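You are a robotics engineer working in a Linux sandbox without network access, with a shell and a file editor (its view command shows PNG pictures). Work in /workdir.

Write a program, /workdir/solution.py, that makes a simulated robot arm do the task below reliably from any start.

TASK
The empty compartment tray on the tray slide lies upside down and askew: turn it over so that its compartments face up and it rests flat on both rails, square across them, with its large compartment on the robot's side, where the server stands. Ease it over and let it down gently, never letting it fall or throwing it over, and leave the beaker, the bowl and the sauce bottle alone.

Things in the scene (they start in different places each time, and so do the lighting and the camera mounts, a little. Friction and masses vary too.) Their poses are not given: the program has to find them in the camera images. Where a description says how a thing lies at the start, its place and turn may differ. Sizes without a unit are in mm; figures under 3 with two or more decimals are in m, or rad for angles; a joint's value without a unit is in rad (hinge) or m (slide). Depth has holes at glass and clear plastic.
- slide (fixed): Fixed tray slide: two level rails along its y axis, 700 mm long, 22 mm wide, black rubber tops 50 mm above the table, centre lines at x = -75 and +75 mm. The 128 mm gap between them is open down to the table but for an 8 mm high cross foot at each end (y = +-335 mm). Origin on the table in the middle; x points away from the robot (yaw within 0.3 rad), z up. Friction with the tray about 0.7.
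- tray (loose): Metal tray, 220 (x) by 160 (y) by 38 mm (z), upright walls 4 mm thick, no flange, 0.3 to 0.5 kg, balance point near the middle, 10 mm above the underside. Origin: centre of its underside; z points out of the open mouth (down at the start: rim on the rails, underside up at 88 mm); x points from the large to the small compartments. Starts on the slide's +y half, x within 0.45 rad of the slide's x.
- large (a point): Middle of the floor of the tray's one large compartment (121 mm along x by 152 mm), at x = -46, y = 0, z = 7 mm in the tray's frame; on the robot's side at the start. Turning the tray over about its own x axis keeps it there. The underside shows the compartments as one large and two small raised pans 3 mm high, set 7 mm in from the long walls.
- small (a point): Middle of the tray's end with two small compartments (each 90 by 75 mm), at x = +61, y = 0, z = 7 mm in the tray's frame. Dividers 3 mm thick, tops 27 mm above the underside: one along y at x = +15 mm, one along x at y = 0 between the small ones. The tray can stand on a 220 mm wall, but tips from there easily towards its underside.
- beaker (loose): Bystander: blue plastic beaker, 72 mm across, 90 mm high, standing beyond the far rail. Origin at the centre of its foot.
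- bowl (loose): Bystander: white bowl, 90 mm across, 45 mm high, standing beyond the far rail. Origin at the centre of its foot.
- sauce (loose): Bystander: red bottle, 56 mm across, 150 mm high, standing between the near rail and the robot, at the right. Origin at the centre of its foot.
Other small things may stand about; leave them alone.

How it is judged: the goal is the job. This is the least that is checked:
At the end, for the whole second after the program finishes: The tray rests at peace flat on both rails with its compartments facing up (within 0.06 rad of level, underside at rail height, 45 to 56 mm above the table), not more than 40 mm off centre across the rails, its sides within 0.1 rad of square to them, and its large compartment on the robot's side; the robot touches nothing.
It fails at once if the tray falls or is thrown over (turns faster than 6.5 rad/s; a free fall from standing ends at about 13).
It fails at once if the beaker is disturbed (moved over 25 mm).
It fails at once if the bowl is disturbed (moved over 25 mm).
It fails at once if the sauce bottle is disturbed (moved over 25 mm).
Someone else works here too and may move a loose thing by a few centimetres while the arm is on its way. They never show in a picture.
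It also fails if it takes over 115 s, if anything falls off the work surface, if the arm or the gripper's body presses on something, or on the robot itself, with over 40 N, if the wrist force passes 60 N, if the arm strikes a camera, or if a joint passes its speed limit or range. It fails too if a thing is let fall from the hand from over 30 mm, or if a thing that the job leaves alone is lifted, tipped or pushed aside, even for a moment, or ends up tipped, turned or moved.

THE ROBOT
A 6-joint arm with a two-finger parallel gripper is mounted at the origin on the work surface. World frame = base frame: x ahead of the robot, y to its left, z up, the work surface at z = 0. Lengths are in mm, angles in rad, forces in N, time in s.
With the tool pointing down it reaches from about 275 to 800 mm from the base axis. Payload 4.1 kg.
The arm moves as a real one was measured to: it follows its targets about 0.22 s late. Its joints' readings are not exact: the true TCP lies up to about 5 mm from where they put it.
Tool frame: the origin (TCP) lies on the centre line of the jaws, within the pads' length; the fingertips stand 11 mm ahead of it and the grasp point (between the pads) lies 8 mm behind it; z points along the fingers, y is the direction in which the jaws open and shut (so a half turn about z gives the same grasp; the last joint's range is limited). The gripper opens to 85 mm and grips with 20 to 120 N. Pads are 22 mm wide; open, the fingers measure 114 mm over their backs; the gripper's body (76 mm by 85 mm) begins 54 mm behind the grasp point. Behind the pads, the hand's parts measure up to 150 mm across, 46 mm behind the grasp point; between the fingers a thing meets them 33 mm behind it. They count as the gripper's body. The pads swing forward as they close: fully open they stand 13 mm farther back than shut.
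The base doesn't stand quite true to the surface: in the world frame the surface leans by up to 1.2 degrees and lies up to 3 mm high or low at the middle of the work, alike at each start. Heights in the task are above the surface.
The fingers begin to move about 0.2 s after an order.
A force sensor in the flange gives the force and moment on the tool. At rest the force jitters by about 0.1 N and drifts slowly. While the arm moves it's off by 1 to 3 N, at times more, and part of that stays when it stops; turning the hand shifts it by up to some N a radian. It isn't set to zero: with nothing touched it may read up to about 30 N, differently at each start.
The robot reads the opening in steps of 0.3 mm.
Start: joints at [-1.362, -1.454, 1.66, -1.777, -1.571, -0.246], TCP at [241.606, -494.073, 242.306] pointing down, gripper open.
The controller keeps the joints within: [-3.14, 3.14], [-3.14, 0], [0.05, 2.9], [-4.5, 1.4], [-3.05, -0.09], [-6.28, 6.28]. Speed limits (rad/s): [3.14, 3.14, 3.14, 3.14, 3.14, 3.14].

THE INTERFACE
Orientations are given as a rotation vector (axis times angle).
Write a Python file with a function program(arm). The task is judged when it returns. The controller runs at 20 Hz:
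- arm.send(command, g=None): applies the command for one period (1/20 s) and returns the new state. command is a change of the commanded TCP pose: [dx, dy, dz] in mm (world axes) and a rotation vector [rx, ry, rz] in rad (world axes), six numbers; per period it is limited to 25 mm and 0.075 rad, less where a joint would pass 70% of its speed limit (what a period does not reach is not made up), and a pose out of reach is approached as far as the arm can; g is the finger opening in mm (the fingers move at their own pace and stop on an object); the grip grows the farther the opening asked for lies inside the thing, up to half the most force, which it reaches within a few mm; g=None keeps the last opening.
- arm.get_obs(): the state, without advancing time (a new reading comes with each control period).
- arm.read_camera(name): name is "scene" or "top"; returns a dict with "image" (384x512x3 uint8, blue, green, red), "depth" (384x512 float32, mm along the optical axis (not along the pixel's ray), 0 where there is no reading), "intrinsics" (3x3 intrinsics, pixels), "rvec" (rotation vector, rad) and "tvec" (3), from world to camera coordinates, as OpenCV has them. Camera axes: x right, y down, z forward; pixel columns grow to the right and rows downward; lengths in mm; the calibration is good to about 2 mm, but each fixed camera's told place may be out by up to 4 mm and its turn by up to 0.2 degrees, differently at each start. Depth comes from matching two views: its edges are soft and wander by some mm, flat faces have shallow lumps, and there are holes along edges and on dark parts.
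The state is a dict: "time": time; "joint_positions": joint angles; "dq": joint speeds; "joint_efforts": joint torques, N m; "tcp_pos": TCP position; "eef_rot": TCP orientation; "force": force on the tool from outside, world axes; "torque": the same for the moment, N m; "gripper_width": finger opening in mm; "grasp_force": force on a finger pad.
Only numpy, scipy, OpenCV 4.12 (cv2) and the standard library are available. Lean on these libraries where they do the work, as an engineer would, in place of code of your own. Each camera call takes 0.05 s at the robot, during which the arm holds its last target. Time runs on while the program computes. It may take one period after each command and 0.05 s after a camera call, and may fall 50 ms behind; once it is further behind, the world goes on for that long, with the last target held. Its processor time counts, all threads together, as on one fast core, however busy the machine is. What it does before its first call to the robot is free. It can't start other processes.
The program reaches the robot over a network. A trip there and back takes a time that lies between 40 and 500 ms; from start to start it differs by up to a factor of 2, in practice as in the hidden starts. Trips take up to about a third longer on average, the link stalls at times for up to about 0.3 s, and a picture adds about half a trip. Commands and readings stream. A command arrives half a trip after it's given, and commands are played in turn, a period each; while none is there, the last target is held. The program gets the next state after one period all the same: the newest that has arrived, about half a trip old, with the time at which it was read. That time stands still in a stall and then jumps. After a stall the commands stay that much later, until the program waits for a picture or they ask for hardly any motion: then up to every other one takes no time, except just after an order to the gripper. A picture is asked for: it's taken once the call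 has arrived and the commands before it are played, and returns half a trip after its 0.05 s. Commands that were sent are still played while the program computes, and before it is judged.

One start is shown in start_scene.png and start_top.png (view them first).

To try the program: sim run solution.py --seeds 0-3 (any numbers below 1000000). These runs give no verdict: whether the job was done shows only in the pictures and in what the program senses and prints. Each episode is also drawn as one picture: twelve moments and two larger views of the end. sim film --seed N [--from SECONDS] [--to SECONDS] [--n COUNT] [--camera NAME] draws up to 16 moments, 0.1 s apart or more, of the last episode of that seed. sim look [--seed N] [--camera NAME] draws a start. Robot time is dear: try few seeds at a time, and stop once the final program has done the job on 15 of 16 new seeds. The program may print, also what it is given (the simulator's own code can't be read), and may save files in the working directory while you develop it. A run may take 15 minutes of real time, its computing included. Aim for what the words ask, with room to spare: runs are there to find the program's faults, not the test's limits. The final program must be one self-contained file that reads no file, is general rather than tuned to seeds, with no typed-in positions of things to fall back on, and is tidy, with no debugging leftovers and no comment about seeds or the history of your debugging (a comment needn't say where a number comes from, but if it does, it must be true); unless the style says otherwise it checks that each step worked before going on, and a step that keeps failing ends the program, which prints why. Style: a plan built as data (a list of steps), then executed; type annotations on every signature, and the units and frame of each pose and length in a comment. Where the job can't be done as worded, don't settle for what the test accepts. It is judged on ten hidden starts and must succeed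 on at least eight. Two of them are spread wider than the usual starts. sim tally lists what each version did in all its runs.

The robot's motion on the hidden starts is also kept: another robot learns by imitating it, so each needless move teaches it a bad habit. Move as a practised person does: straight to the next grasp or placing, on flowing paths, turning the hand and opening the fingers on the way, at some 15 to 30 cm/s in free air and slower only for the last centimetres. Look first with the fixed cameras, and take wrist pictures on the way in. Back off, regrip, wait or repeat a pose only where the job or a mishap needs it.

View /workdir/start_scene.png

View /workdir/start_top.png

```bash
cd /workdir; ls -la; sim --help; sim run --help; sim film --help; sim look --help; nproc; python3 -V; python3 -c "import matplotlib; print(matplotlib.__version__)"
```

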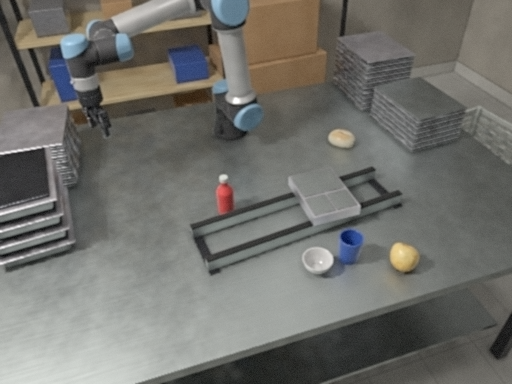

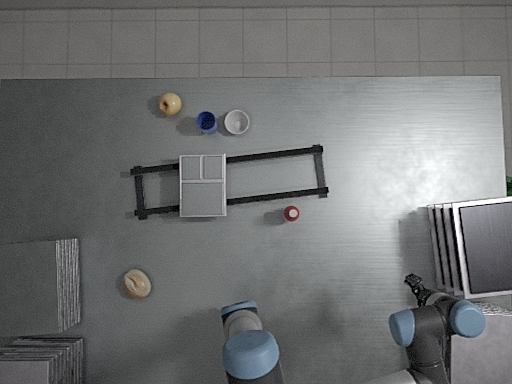

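```text
total 544
drwxr-xr-x  3 agent agent   4096 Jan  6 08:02 .
drwxr-xr-x 23 root  root    4096 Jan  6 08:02 ..
drwxr-xr-x  2 agent agent   4096 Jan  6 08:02 pics
-rw-r--r--  1 agent agent 265814 Jan  1  1970 start_scene.png
-rw-r--r--  1 agent agent 275648 Jan  1  1970 start_top.png
usage: sim [-h] {run,look,film,tally} ...

positional arguments:
  {run,look,film,tally}

options:
  -h, --help            show this help message and exit
usage: sim run [-h] [--seeds SEEDS] [--film] program

positional arguments:
  program

options:
  -h, --help     show this help message and exit
  --seeds SEEDS
  --film
usage: sim film [-h] [--seed SEED] [--from START] [--to STOP] [--n N]
                [--camera CAMERA]

options:
  -h, --help       show this help message and exit
  --seed SEED
  --from START
  --to STOP
  --n N
  --camera CAMERA
usage: sim look [-h] [--seed SEED] [--camera CAMERA]

options:
  -h, --help       show this help message and exit
  --seed SEED
  --camera CAMERA
4
Python 3.13.15
Traceback (most recent call last):
  File "<string>", line 1, in <module>
    import matplotlib; print(matplotlib.__version__)
    ^^^^^^^^^^^^^^^^^
ModuleNotFoundError: No module named 'matplotlib'
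```

```bash
cd /workdir; mkdir -p dev data; cat > dev/capture.py <<'E'
import pickle, os, time
import numpy as np
def program(arm):
    o=arm.get_obs()
    d={'obs':o}
    ts=[o['time']]
    for n in ('top','scene'):
        d[n]=arm.read_camera(n); ts.append(arm.get_obs()['time'])
    k=int(abs(d['top']['tvec']).sum()*1000)
    pickle.dump(d,open(f'data/cap_{k}.pkl','wb'))
    print(k,ts,o)
E
sim run dev/capture.py --seeds 0-9; ls data pics
```

```text
seed 0: ran (2.43 s)
  peaks (forces smoothed over 0.04 s; joint_speed as a share of its limit): {'wrist_N': 0.02, 'joint_speed': 0.0}
  printed:
    1957278 [0.0, 0.3833, 0.9333] {'time': 0.0, 'joint_positions': array([-1.36212 , -1.453512,  1.660044, -1.777296, -1.5708  , -0.246168]), 'dq': array([ 4.95605812e-04, -9.73679681e-05, -9.94354437e-04, -1.99574153e-05,
           -5.72378110e-05, -3.54843256e-05]), 'joint_efforts': array([-3.61561314e-01, -2.76253919e+01, -2.26984274e+01, -2.54434396e+00,
           -2.43525814e-02,  8.88647688e-03]), 'tcp_pos': array([ 241.59235492, -494.06101683,  242.2908468 ]), 'eef_rot': array([-2.66508498e+00,  1.66336892e+00,  3.93820885e-05]), 'force': array([  4.06924829,   7.5037689 , -12.54857001]), 'torque': array([ 0.23473449, -0.02180801,  0.06414031]), 'grasp_force': 0.0, 'gripper_width': 85.34700000000001}
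seed 1: ran (2.23 s)
  peaks (forces smoothed over 0.04 s; joint_speed as a share of its limit): {'wrist_N': 0.02, 'joint_speed': 0.0}
  printed:
    1954292 [0.0, 0.3, 0.775] {'time': 0.0, 'joint_positions': array([-1.362096, -1.453488,  1.660008, -1.77732 , -1.570788, -0.246084]), 'dq': array([-1.48780991e-06,  2.53048367e-04, -8.88332937e-04,  2.49299234e-04,
            1.32601857e-03,  5.91733669e-04]), 'joint_efforts': array([-3.56763527e-01, -2.76544041e+01, -2.26874772e+01, -2.54105830e+00,
            9.58739794e-05,  2.06397432e-02]), 'tcp_pos': array([ 241.61154865, -494.07466133,  242.29785703]), 'eef_rot': array([-2.66505001e+00,  1.66345819e+00, -1.34229166e-05]), 'force': array([ 1.02976612, -7.37981118, -3.24192291]), 'torque': array([0.02521513, 0.00977601, 0.00157665]), 'grasp_force': 0.0, 'gripper_width': 85.34700000000001}
seed 2: ran (2.4 s)
  peaks (forces smoothed over 0.04 s; joint_speed as a share of its limit): {'wrist_N': 0.02, 'joint_speed': 0.0}
  printed:
    1993294 [0.0, 0.3833, 0.9167] {'time': 0.0, 'joint_positions': array([-1.36206 , -1.453488,  1.66002 , -1.777296, -1.570824, -0.24606 ]), 'dq': array([-9.11294753e-05, -1.95758028e-04,  1.82629257e-04,  5.38575128e-04,
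            9.77708414e-04, -5.64049763e-04]), 'joint_efforts': array([-3.61481834e-01, -2.76739064e+01, -2.26992920e+01, -2.54478502e+00,
           -2.23450352e-02, -1.59004142e-02]), 'tcp_pos': array([ 241.61793641, -494.05773544,  242.28965322]), 'eef_rot': array([-2.66505919e+00,  1.66344170e+00,  6.65350988e-05]), 'force': array([ -0.30708419,  -2.62615022, -10.82905463]), 'torque': array([ 0.07805735, -0.15668516,  0.03723264]), 'grasp_force': 0.0, 'gripper_width': 85.34700000000001}
seed 3: ran (2.48 s)
  peaks (forces smoothed over 0.04 s; joint_speed as a share of its limit): {'wrist_N': 0.02, 'joint_speed': 0.0}
  printed:
    1963564 [0.0, 0.3833, 1.0083] {'time': 0.0, 'joint_positions': array([-1.362084, -1.453488,  1.659996, -1.777296, -1.570752, -0.246096]), 'dq': array([-0.00020951,  0.00048549, -0.00019582,  0.00068167,  0.00040014,
           -0.00039524]), 'joint_efforts': array([-3.79999340e-01, -2.77066723e+01, -2.27042764e+01, -2.51996346e+00,
           -1.19047006e-02, -3.13614237e-03]), 'tcp_pos': array([ 241.62626635, -494.06766781,  242.30126133]), 'eef_rot': array([-2.66504145e+00,  1.66340841e+00, -4.10715801e-05]), 'force': array([3.610607  , 0.14218711, 0.64326467]), 'torque': array([-0.01122193, -0.04622965,  0.03516193]), 'grasp_force': 0.0, 'gripper_width': 85.34700000000001}
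seed 4: ran (2.36 s)
  peaks (forces smoothed over 0.04 s; joint_speed as a share of its limit): {'wrist_N': 0.02, 'joint_speed': 0.0}
  printed:
    1973669 [0.0, 0.3917, 0.9083] {'time': 0.0, 'joint_positions': array([-1.362084, -1.453488,  1.66002 , -1.777272, -1.570788, -0.246108]), 'dq': array([ 5.75808200e-05,  2.96551963e-04, -4.78954895e-04, -4.16499530e-05,
            2.10362979e-04,  1.35507562e-04]), 'joint_efforts': array([-3.65340274e-01, -2.76910727e+01, -2.27043755e+01, -2.53601127e+00,
           -4.21312916e-02, -1.20704032e-02]), 'tcp_pos': array([ 241.61401546, -494.0554158 ,  242.28725341]), 'eef_rot': array([-2.66504329e+00,  1.66338734e+00,  5.19618570e-05]), 'force': array([-9.16370299, -0.90898556, -2.68994272]), 'torque': array([-0.04130892,  0.24824061,  0.07299274]), 'grasp_force': 0.0, 'gripper_width': 85.34700000000001}
seed 5: ran (2.43 s)
  peaks (forces smoothed over 0.04 s; joint_speed as a share of its limit): {'wrist_N': 0.02, 'joint_speed': 0.0}
  printed:
    1955143 [0.0, 0.4667, 0.9833] {'time': 0.0, 'joint_positions': array([-1.362084, -1.453512,  1.660008, -1.777344, -1.570776, -0.246144]), 'dq': array([ 3.31474206e-04,  8.84977249e-04, -6.24944235e-04, -3.62371335e-04,
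            7.63688625e-04, -4.67865934e-05]), 'joint_efforts': array([-3.63151838e-01, -2.77316224e+01, -2.27265357e+01, -2.52581388e+00,
           -4.80694053e-02,  1.03369981e-02]), 'tcp_pos': array([ 241.62146847, -494.07540837,  242.31305921]), 'eef_rot': array([ 2.66509294e+00, -1.66335167e+00,  7.93057102e-05]), 'force': array([ 1.58510247, -8.77790256, -1.76407913]), 'torque': array([-0.61341265, -0.06667617, -0.23046164]), 'grasp_force': 0.0, 'gripper_width': 85.34700000000001}
seed 6: ran (2.31 s)
  peaks (forces smoothed over 0.04 s; joint_speed as a share of its limit): {'wrist_N': 0.02, 'joint_speed': 0.0}
  printed:
    1993441 [0.0, 0.375, 0.8667] {'time': 0.0, 'joint_positions': array([-1.362132, -1.453524,  1.660008, -1.777308, -1.570836, -0.246072]), 'dq': array([-2.52456691e-04,  7.46092382e-04, -2.21533991e-04, -9.84079479e-05,
            3.11850351e-04,  1.89135783e-04]), 'joint_efforts': array([-3.72220044e-01, -2.76934079e+01, -2.27007558e+01, -2.51527779e+00,
           -1.17103170e-03,  9.92985518e-03]), 'tcp_pos': array([ 241.5801961 , -494.08009457,  242.31585993]), 'eef_rot': array([ 2.66497249e+00, -1.66349869e+00, -1.47251176e-05]), 'force': array([-3.7859313 , 10.08635436,  1.09655957]), 'torque': array([ 0.30614897,  0.14154962, -0.31725472]), 'grasp_force': 0.0, 'gripper_width': 85.34700000000001}
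seed 7: ran (2.73 s)
  peaks (forces smoothed over 0.04 s; joint_speed as a share of its limit): {'wrist_N': 0.02, 'joint_speed': 0.0}
  printed:
    1949422 [0.0, 0.5083, 1.225] {'time': 0.0, 'joint_positions': array([-1.36212 , -1.453488,  1.659996, -1.777356, -1.570788, -0.246132]), 'dq': array([-0.0001505 ,  0.00015349, -0.00023651,  0.00034395,  0.0011382 ,
           -0.000451  ]), 'joint_efforts': array([ -0.36591476, -27.66846334, -22.71868847,  -2.49417815,
            -0.03929774,  -0.03073171]), 'tcp_pos': array([ 241.60249987, -494.09372532,  242.30726143]), 'eef_rot': array([ 2.66504596e+00, -1.66341122e+00,  6.57292865e-05]), 'force': array([ 2.13965332, -7.06491494,  0.74456305]), 'torque': array([-0.15723171, -0.06151806, -0.08294545]), 'grasp_force': 0.0, 'gripper_width': 85.34700000000001}
seed 8: ran (2.28 s)
  peaks (forces smoothed over 0.04 s; joint_speed as a share of its limit): {'wrist_N': 0.02, 'joint_speed': 0.0}
  printed:
    1998156 [0.0, 0.3583, 0.8583] {'time': 0.0, 'joint_positions': array([-1.362096, -1.4535  ,  1.65996 , -1.777272, -1.570764, -0.24606 ]), 'dq': array([-0.00011231,  0.00035922, -0.00024038,  0.00028899,  0.00055659,
            0.00013988]), 'joint_efforts': array([-3.69240172e-01, -2.77112003e+01, -2.27371010e+01, -2.49485018e+00,
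           -4.48715064e-02, -7.73992830e-03]), 'tcp_pos': array([ 241.61831169, -494.07619952,  242.32267441]), 'eef_rot': array([-2.66502326e+00,  1.66348593e+00, -5.36506135e-05]), 'force': array([-0.23035589,  0.16394117,  6.46488818]), 'torque': array([ 0.10254004, -0.01621137,  0.0063378 ]), 'grasp_force': 0.0, 'gripper_width': 85.34700000000001}
seed 9: ran (2.52 s)
  peaks (forces smoothed over 0.04 s; joint_speed as a share of its limit): {'wrist_N': 0.02, 'joint_speed': 0.0}
  printed:
    1968349 [0.0, 0.4583, 1.05] {'time': 0.0, 'joint_positions': array([-1.36206 , -1.453524,  1.660056, -1.777236, -1.570836, -0.246084]), 'dq': array([-0.00037733, -0.00010116, -0.00048622,  0.00023404,  0.00066503,
           -0.00037912]), 'joint_efforts': array([ -0.37991984, -27.67898816, -22.69846826,  -2.55587621,
            -0.04408409,   0.02904439]), 'tcp_pos': array([ 241.60844461, -494.02812028,  242.28544474]), 'eef_rot': array([-2.66504955e+00,  1.66339124e+00,  1.45495723e-04]), 'force': array([-3.88334708, -2.58081103, -5.37236041]), 'torque': array([-0.07941783, -0.00241898,  0.05318639]), 'grasp_force': 0.0, 'gripper_width': 85.34700000000001}
10 run
data:
cap_1949422.pkl
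cap_1954292.pkl
cap_1955143.pkl
cap_1957278.pkl
cap_1963564.pkl
cap_1968349.pkl
cap_1973669.pkl
cap_1993294.pkl
cap_1993441.pkl
cap_1998156.pkl

pics:
```

```bash
cd /workdir; i=0; for k in 1957278 1954292 1993294 1963564 1973669 1955143 1993441 1949422 1998156 1968349; do mv data/cap_$k.pkl data/s$i.pkl; i=$((i+1)); done
cat > dev/v.py <<'E'
import pickle,cv2,numpy as np
np.set_printoptions(precision=2,suppress=True)
def cloud(c):
    K=c['intrinsics'];R=cv2.Rodrigues(np.array(c['rvec']))[0];t=np.array(c['tvec']).ravel()
    v,u=np.mgrid[:384,:512];d=c['depth']
    p=np.stack([(u-K[0,2])/K[0,0]*d,(v-K[1,2])/K[1,1]*d,d],-1)
    return (p-t)@R
ims=[];hs=[]
for s in range(10):
    d=pickle.load(open(f'data/s{s}.pkl','rb'))
    for n in('top','scene'):
        c=d[n];P=cloud(c);R=cv2.Rodrigues(np.array(c['rvec']))[0]
        m=(c['depth']>0)&(abs(P[...,2])<25)&(P[...,0]>200)&(P[...,0]<800)&(abs(P[...,1])<500)
        q=P[m];A=np.c_[q[:,0]-550,q[:,1],np.ones(len(q))];k=np.ones(len(q),bool)
        for _ in range(4):
            co=np.linalg.lstsq(A[k],q[k,2],rcond=None)[0];r=q[:,2]-A@co;k=abs(r)<2.5*r[k].std()
        print(s,n,-R.T@c['tvec'],c['intrinsics'][0],co*[1000,1000,1],r[k].std())
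        if n=='top':
            ims.append(c['image'][70:310,80:400]);h=P[...,2]-((P[...,0]-550)*co[0]+P[...,1]*co[1]+co[2])
        if s<2:
            h=P[...,2]-((P[...,0]-550)*co[0]+P[...,1]*co[1]+co[2])
            im=cv2.applyColorMap(np.clip(h*2+20,0,255).astype('u1'),cv2.COLORMAP_TURBO);im[c['depth']==0]=0
            sl=np.s_[90:260,100:370] if n=='top' else np.s_[140:310,170:440]
            hs.append(cv2.resize(np.hstack([c['image'][sl],im[sl]]),None,fx=3,fy=3,interpolation=cv2.INTER_NEAREST))
ims+= [ims[0]*0]*2
cv2.imwrite('pics/all.png',cv2.resize(np.vstack([np.hstack(ims[i:i+4]) for i in(0,4,8)]),None,fx=1.4,fy=1.4))
cv2.imwrite('pics/h.png',np.vstack(hs[:3]))
E
python3 dev/v.py
```

View /workdir/pics/all.png

View /workdir/pics/h.png

```text
0 top [ 434.15  -61.7  1393.14] [381.23   0.   256.89] [9.02 9.   1.25] 3.9051659891409214
0 scene [1574.95 -368.06 1033.22] [436.81   0.   261.03] [ 6.26 10.47 11.03] 4.003026688032401
1 top [ 418.93  -52.07 1415.74] [381.23   0.   256.89] [ 6.87 13.04 -4.6 ] 4.090723251207788
1 scene [1577.18 -389.76  996.59] [436.81   0.   261.03] [10.47  9.55 -4.45] 3.596841003521375
2 top [ 428.58  -34.19 1419.04] [381.23   0.   256.89] [ 9.26  9.04 -1.3 ] 4.005095460593189
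2 scene [1595.   -363.42 1021.17] [436.81   0.   261.03] [ 6.63 12.9   1.2 ] 3.936030969297064
3 top [ 441.83  -51.12 1420.35] [381.23   0.   256.89] [ 9.2   6.68 10.97] 3.809954209753061
3 scene [1593.56 -379.32 1022.16] [436.81   0.   261.03] [9.85 8.4  3.29] 3.83308011289461
4 top [ 419.54  -64.92 1419.9 ] [381.23   0.   256.89] [ 7.22  8.25 -6.27] 3.9625304797918988
4 scene [1591.36 -353.61 1020.28] [436.81   0.   261.03] [7.13 8.71 5.26] 4.061670101479819
5 top [ 427.92  -39.5  1407.27] [381.23   0.   256.89] [ 8.36 10.03  9.83] 3.8288089794657694
5 scene [1580.43 -381.42 1019.85] [436.81   0.   261.03] [5.27 8.74 5.43] 3.6957067210967223
6 top [ 455.96  -66.01 1408.26] [381.23   0.   256.89] [10.06  4.42  2.07] 3.818448938309225
6 scene [1576.2  -375.49 1025.99] [436.81   0.   261.03] [8.06 9.62 0.64] 3.825492196629074
7 top [ 416.37  -60.3  1399.15] [381.23   0.   256.89] [11.4   7.29  2.81] 3.819501205116611
7 scene [1570.04 -386.58  995.24] [436.81   0.   261.03] [6.34 9.6  1.1 ] 3.948195873747106
8 top [ 449.94  -41.95 1410.28] [381.23   0.   256.89] [8.79 9.52 0.09] 3.798087130801209
8 scene [1607.41 -369.73  995.45] [436.81   0.   261.03] [ 9.9   8.64 -7.55] 3.866639130425816
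9 top [ 426.96  -53.26 1419.5 ] [381.23   0.   256.89] [ 9.47  8.63 -0.97] 3.8627383941178026
9 scene [1583.93 -361.9  1007.01] [436.81   0.   261.03] [11.37 13.39 -1.27] 4.294676075982243
```

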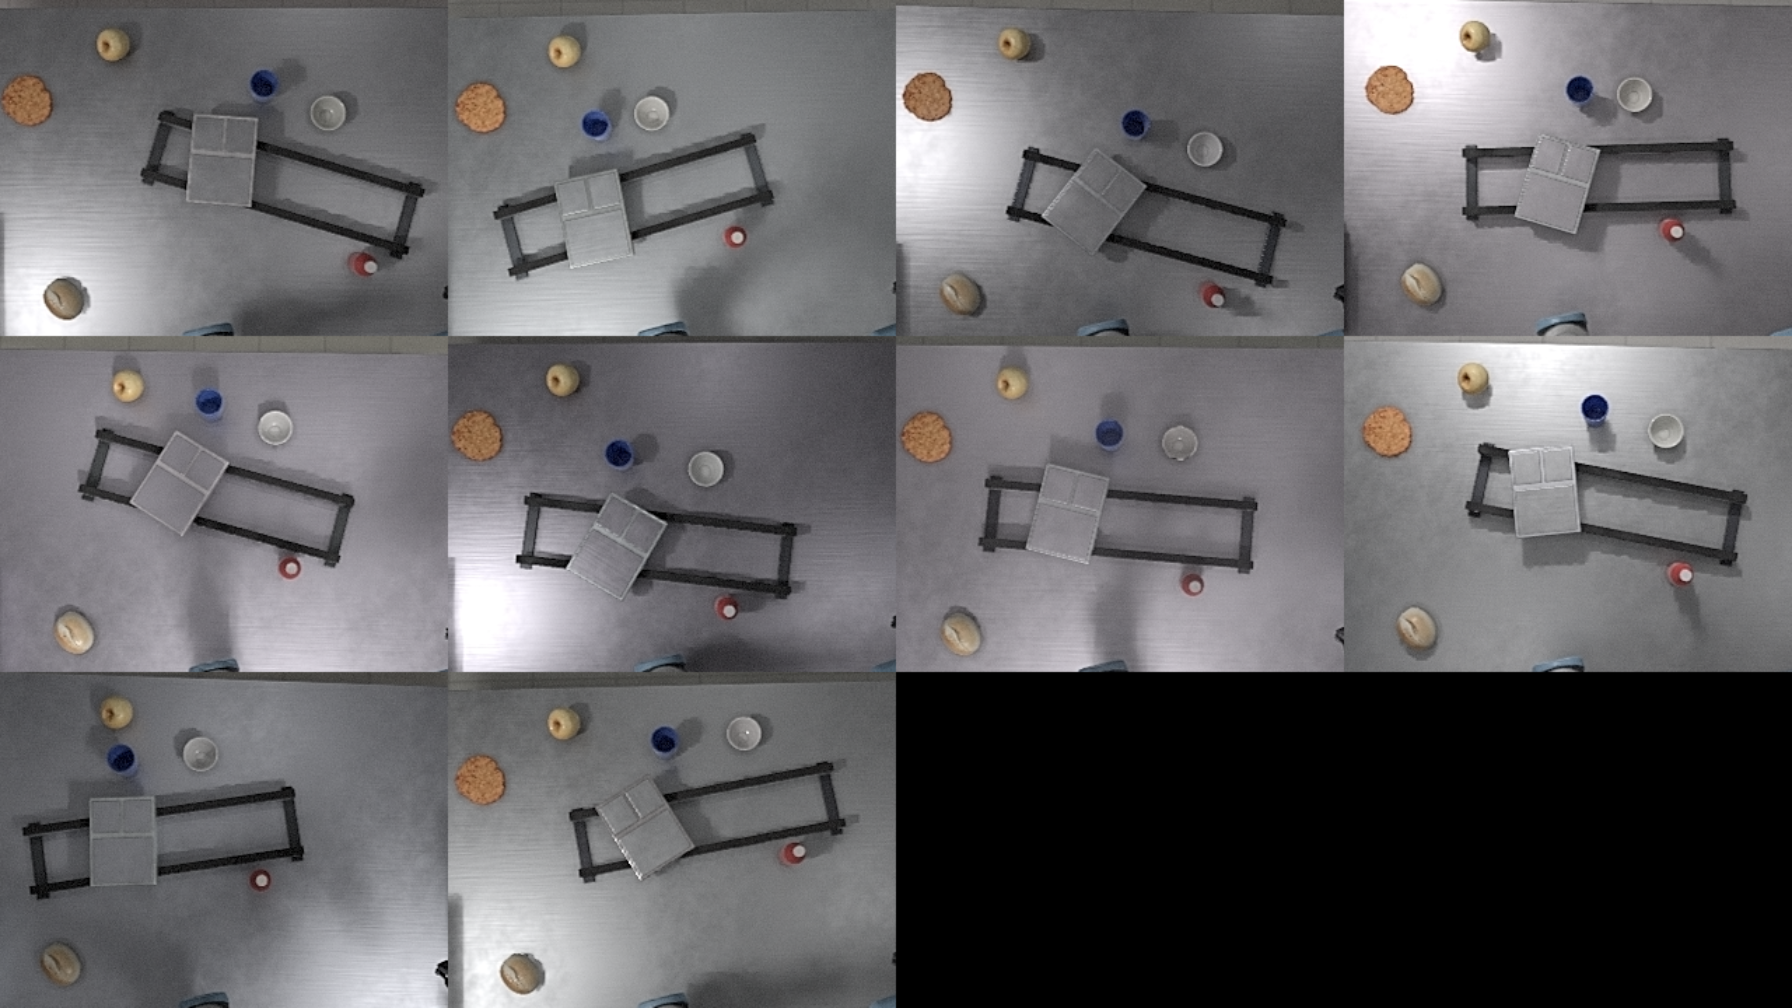

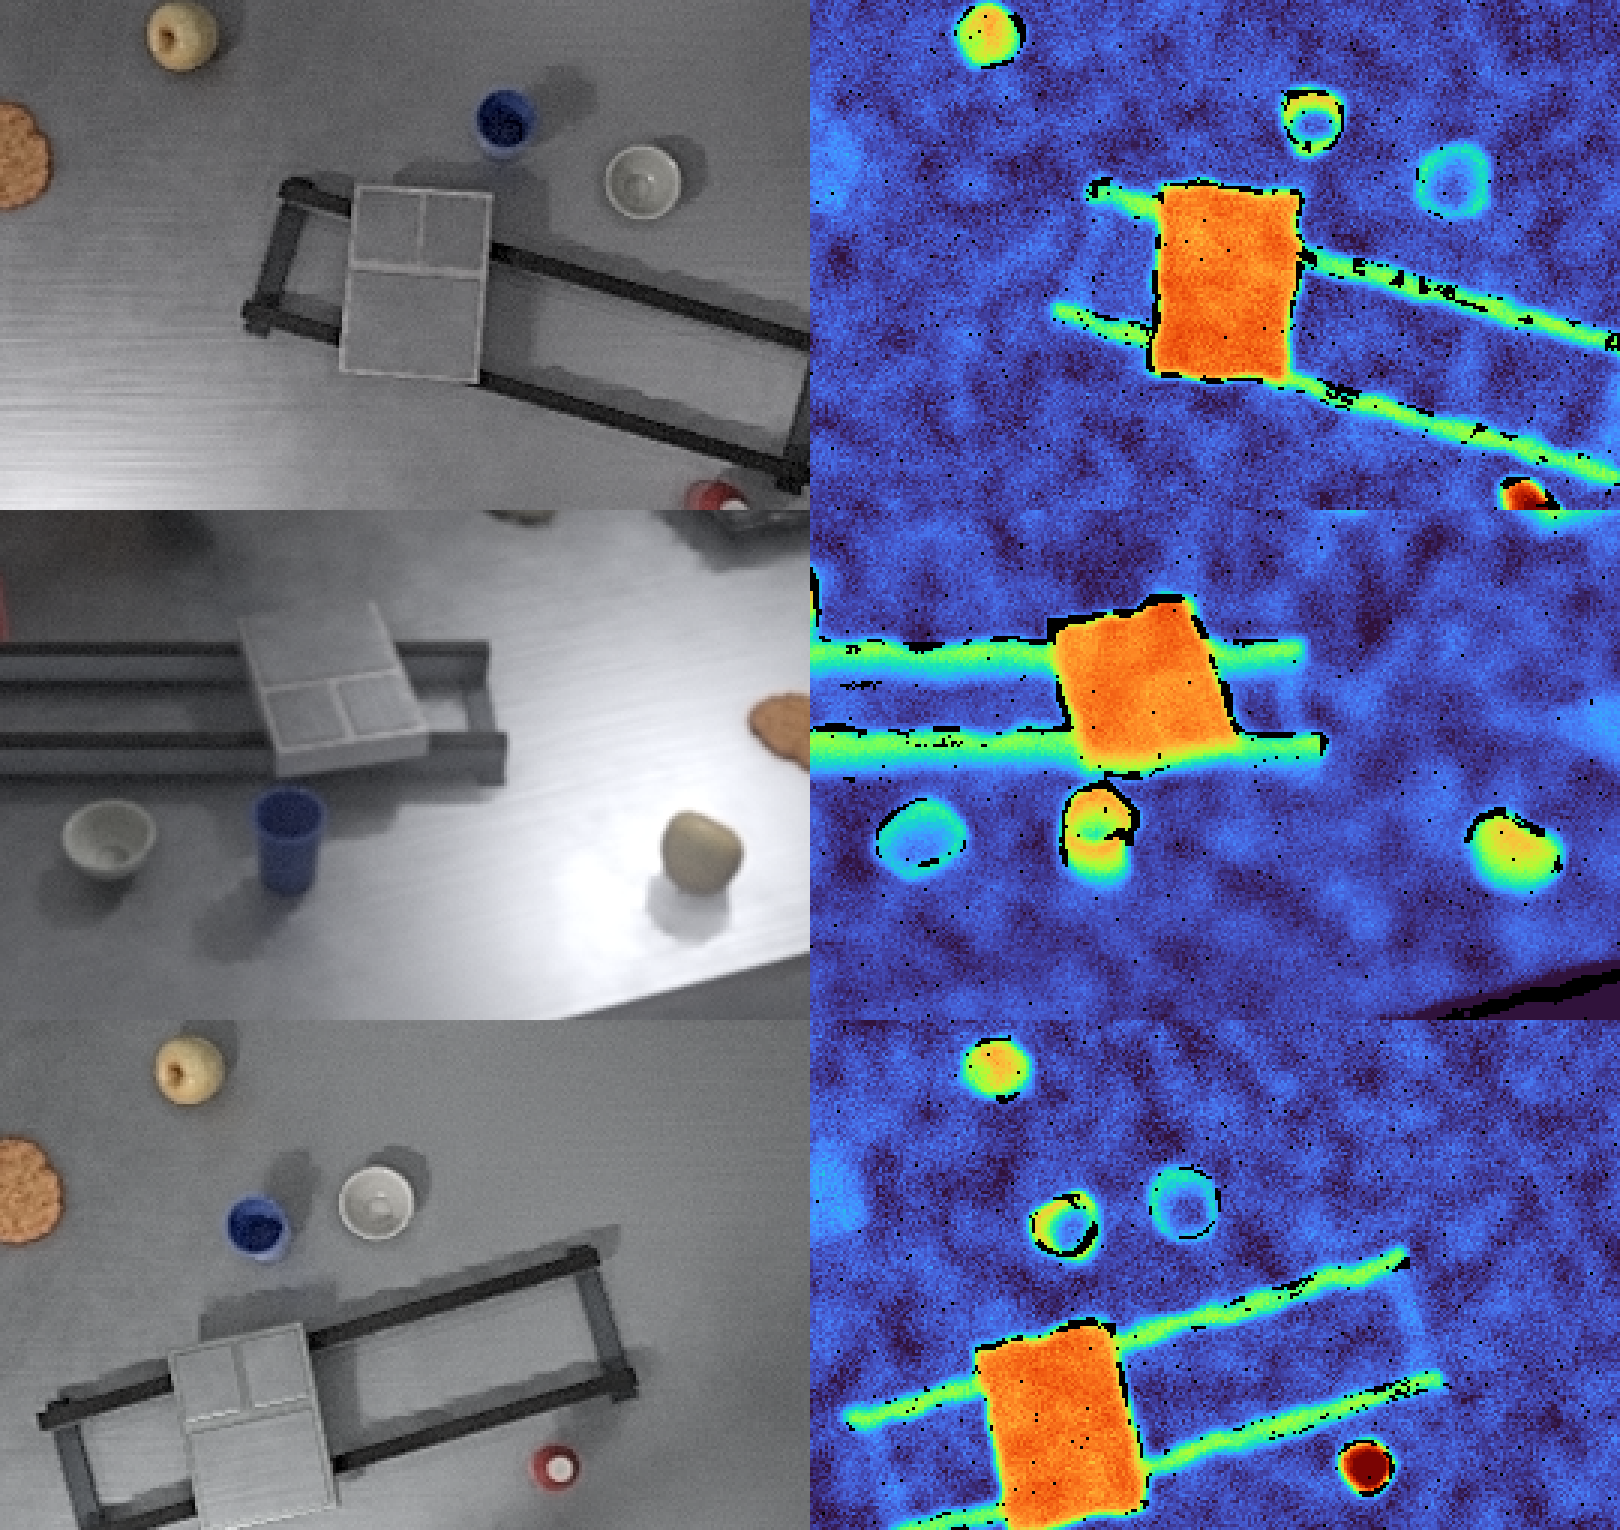

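```bash
cd /workdir; cat > dev/p.py <<'E'
import pickle,cv2,numpy as np,time
from scipy import ndimage, optimize
np.set_printoptions(precision=3,suppress=True,linewidth=160)
def prep(c):
    K=c['intrinsics'];R=cv2.Rodrigues(np.array(c['rvec']))[0];eye=-R.T@np.array(c['tvec']).ravel()
    v,u=np.mgrid[:384,:512];d=c['depth']
    rays=np.stack([(u-K[0,2])/K[0,0],(v-K[1,2])/K[1,1],np.ones(d.shape)],-1)@R
    idx=ndimage.distance_transform_edt(d==0,return_distances=False,return_indices=True);d=d[tuple(idx)]
    P=eye+rays*d[...,None]
    m=(abs(P[...,2])<30)&(P[...,0]>150)&(P[...,0]<850)&(abs(P[...,1])<550)
    q=P[m][::5];A=np.c_[q[:,0]-550,q[:,1],np.ones(len(q))];k=np.ones(len(q),bool)
    for _ in range(4):
        co=np.linalg.lstsq(A[k],q[k,2],rcond=None)[0];r=q[:,2]-A@co;k=abs(r)<2.5*r[k].std()
    P=eye+rays*d[...,None]*eye[2]/(eye[2]-co[2])
    h=P[...,2]-((P[...,0]-550)*co[0]+P[...,1]*co[1])
    def at(hh):
        n=np.array([-co[0],-co[1],1]);t=(hh-(eye-[550,0,0])@n)/(rays@n);return eye+rays*t[...,None]
    def proj(xy,hh):
        p=np.c_[xy,hh+(xy[:,0]-550)*co[0]+xy[:,1]*co[1]];p=(p-eye)@R.T@K.T;return p[:,:2]/p[:,2:]
    return P,h,at,proj
def loc(xy,p):
    c,s=np.cos(p[2]),np.sin(p[2]);return (xy-p[:2])@np.array([[c,-s],[s,c]])
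def glob(xy,p):
    c,s=np.cos(p[2]),np.sin(p[2]);return xy@np.array([[c,s],[-s,c]])+p[:2]
ims=[]
for s in range(10):
    d=pickle.load(open(f'data/s{s}.pkl','rb'))
    for n in('top','scene'):
        c=d[n];P,h,at,proj=prep(c)
        roi=(P[...,0]>250)&(P[...,0]<850)&(abs(P[...,1])<500)
        m=ndimage.binary_opening(roi&(h>68)&(h<110),iterations=2);L,k=ndimage.label(m);m=L==1+np.argmax(np.bincount(L.ravel())[1:])
        Q=at(88)[...,:2];e=Q[m&~ndimage.binary_erosion(m)]
        (cx,cy),(a,b),ang=cv2.minAreaRect(e.astype('f4'));ang=np.radians(ang)+(0 if a>b else np.pi/2);ang=(ang+np.pi/2)%np.pi-np.pi/2
        f=lambda p:(abs(loc(e,p))-p[3:]).max(1)
        t=optimize.least_squares(f,[cx,cy,ang,110,80],loss='soft_l1',f_scale=2).x
        Q=at(50)[...,:2];r=Q[roi&(h>35)&(h<62)&~ndimage.binary_dilation(m,iterations=5)]
        best=(0,)
        for y in np.arange(-.5,.5,.01):
            u=r@[np.cos(y),np.sin(y)];H=ndimage.uniform_filter1d(np.bincount(u.clip(0,999).astype(int),minlength=1000).astype(float),22);S=np.minimum(H[:-150],H[150:])
            best=max(best,(S.max(),y,S.argmax()+75))
        _,y,o=best;p=np.array([o*np.cos(y),o*np.sin(y),y]);l=loc(r,p);r=r[abs(abs(l[:,0])-75)<16]
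        x=optimize.least_squares(lambda z:abs(r@[np.cos(z[1]),np.sin(z[1])]-z[0])-75,[o,y]).x
        p=np.array([x[0]*np.cos(x[1]),x[0]*np.sin(x[1]),x[1]]);l=loc(r,p);lo,hi=np.percentile(l[:,1],[.5,99.5]);p[:2]=glob(np.array([0,(lo+hi)/2]),p)
        I=c['image'].astype(int);red=roi&(h>100)&(h<170)&(I[...,2]>1.6*I[...,1]);blue=roi&(h>60)&(I[...,0]>1.6*I[...,2])&(h<100)
        print(s,n[:3],'tray',t,'h %.1f'%np.median(h[m]),'slide',p,'%.0f'%(hi-lo),'rel',loc(t[:2],p).round(),'%.3f'%(t[2]-p[2]),loc(np.median(P[red][:,:2],0),p).round(),loc(np.median(P[blue][:,:2],0),p).round())
        if n=='top':
            im=cv2.resize(c['image'],None,fx=5,fy=5,interpolation=cv2.INTER_CUBIC);sq=np.array([[1,1],[1,-1],[-1,-1],[-1,1.]])
            for poly,hh in((glob(sq*[110,80],t),85),(glob(sq*[11,350]+[75,0],p),50),(glob(sq*[11,350]-[75,0],p),50)):
                cv2.polylines(im,[((proj(poly,hh)+.5)*5-.5).round().astype('i4')],True,(0,255,0),1)
            u,v=(proj(t[None,:2],85)[0]*5).astype(int);ims.append(im[v-220:v+220,u-200:u+200])
cv2.imwrite('pics/fit.png',np.vstack([np.hstack(ims[:5]),np.hstack(ims[5:])]))
E
python3 dev/p.py
```

View /workdir/pics/fit.png

```text
0 top tray [588.979  11.179  -0.062 105.455  74.538] h 87.2 slide [ 533.539 -137.326   -0.291] 688 rel [ 10. 158.] 0.230 [-136. -233.] [251. 118.]
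0 sce tray [591.239  10.611  -0.099 110.409  80.159] h 85.7 slide [ 533.216 -136.941   -0.291] 695 rel [ 13. 158.] 0.192 [-144. -248.] [192. 106.]
1 top tray [449.414 216.892   0.206 106.283  76.365] h 86.8 slide [479.149 123.419   0.267] 683 rel [-4. 98.] -0.061 [-139. -222.] [247.  53.]
1 sce tray [469.98  202.976   0.189 109.995  81.354] h 86.6 slide [496.748 110.185   0.27 ] 681 rel [-1. 97.] -0.082 [-149. -219.] [203.  44.]
2 top tray [486.622  74.895  -0.619 106.809  76.418] h 86.5 slide [450.988 -57.261  -0.246] 687 rel [  2. 137.] -0.373 [-138. -203.] [248.  88.]
2 sce tray [499.117  68.53   -0.633 112.899  77.135] h 84.0 slide [456.61  -56.945  -0.233] 689 rel [ 12. 132.] -0.400 [-149. -207.] [194.  81.]
3 top tray [509.044  60.208  -0.25  104.956  75.857] h 86.4 slide [526.795 -43.053   0.05 ] 694 rel [-13. 104.] -0.301 [-129. -174.] [251.  38.]
3 sce tray [527.886  56.978  -0.203 113.514  78.697] h 86.3 slide [538.641 -39.432   0.05 ] 680 rel [-6. 97.] -0.253 [-137. -186.] [202.  42.]
4 top tray [623.652 140.36   -0.563 102.775  74.413] h 86.5 slide [597.568  49.587  -0.256] 685 rel [ 2. 94.] -0.308 [-114. -233.] [230. 108.]
4 sce tray [631.319 139.605  -0.534 116.034  75.486] h 86.7 slide [605.849  49.737  -0.258] 685 rel [ 2. 93.] -0.277 [nan nan] [188.  80.]
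5 top tray [454.789 149.666  -0.543 104.832  75.348] h 86.6 slide [456.329  52.174  -0.134] 683 rel [-15.  96.] -0.409 [-124. -179.] [237. 139.]
5 sce tray [466.911 140.485  -0.557 116.08   74.663] h 86.5 slide [464.325  44.582  -0.129] 684 rel [-10.  95.] -0.428 [-139. -189.] [191. 122.]
6 top tray [548.456 133.782  -0.214 101.736  75.795] h 86.7 slide [524.353  11.273  -0.076] 690 rel [ 15. 124.] -0.138 [-137. -186.] [249.  55.]
6 sce tray [568.507 128.292  -0.213 107.676  76.521] h 85.5 slide [537.839  14.686  -0.071] 688 rel [ 23. 115.] -0.142 [-136. -203.] [181.  49.]
7 top tray [592.754  92.43    0.09  106.921  75.277] h 87.0 slide [573.704 -62.976  -0.164] 684 rel [ -7. 156.] 0.254 [-136. -204.] [251.  79.]
7 sce tray [603.853  93.366   0.102 110.836  80.793] h 85.4 slide [582.217 -59.525  -0.164] 686 rel [ -4. 154.] 0.267 [-150. -214.] [202.  68.]
8 top tray [555.312 251.827   0.063 103.871  78.708] h 86.9 slide [559.756 155.839   0.168] 684 rel [12. 95.] -0.105 [-144. -218.] [243.  94.]
8 sce tray [580.215 245.137   0.075 112.113  78.928] h 85.6 slide [581.647 149.707   0.178] 677 rel [16. 94.] -0.104 [-140. -223.] [197.  82.]
9 top tray [610.06   80.776   0.557 103.977  74.005] h 87.2 slide [629.317 -75.034   0.163] 692 rel [  6. 157.] 0.394 [-134. -186.] [nan nan]
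9 sce tray [614.3    75.288   0.526 111.401  79.141] h 85.2 slide [632.505 -73.888   0.168] 695 rel [  7. 150.] 0.358 [-128. -197.] [193.  78.]
numpy/_core/fromnumeric.py:3860: RuntimeWarning: Mean of empty slice.
  return _methods._mean(a, axis=axis, dtype=dtype,
numpy/_core/_methods.py:136: RuntimeWarning: invalid value encountered in divide
  ret = um.true_divide(
```

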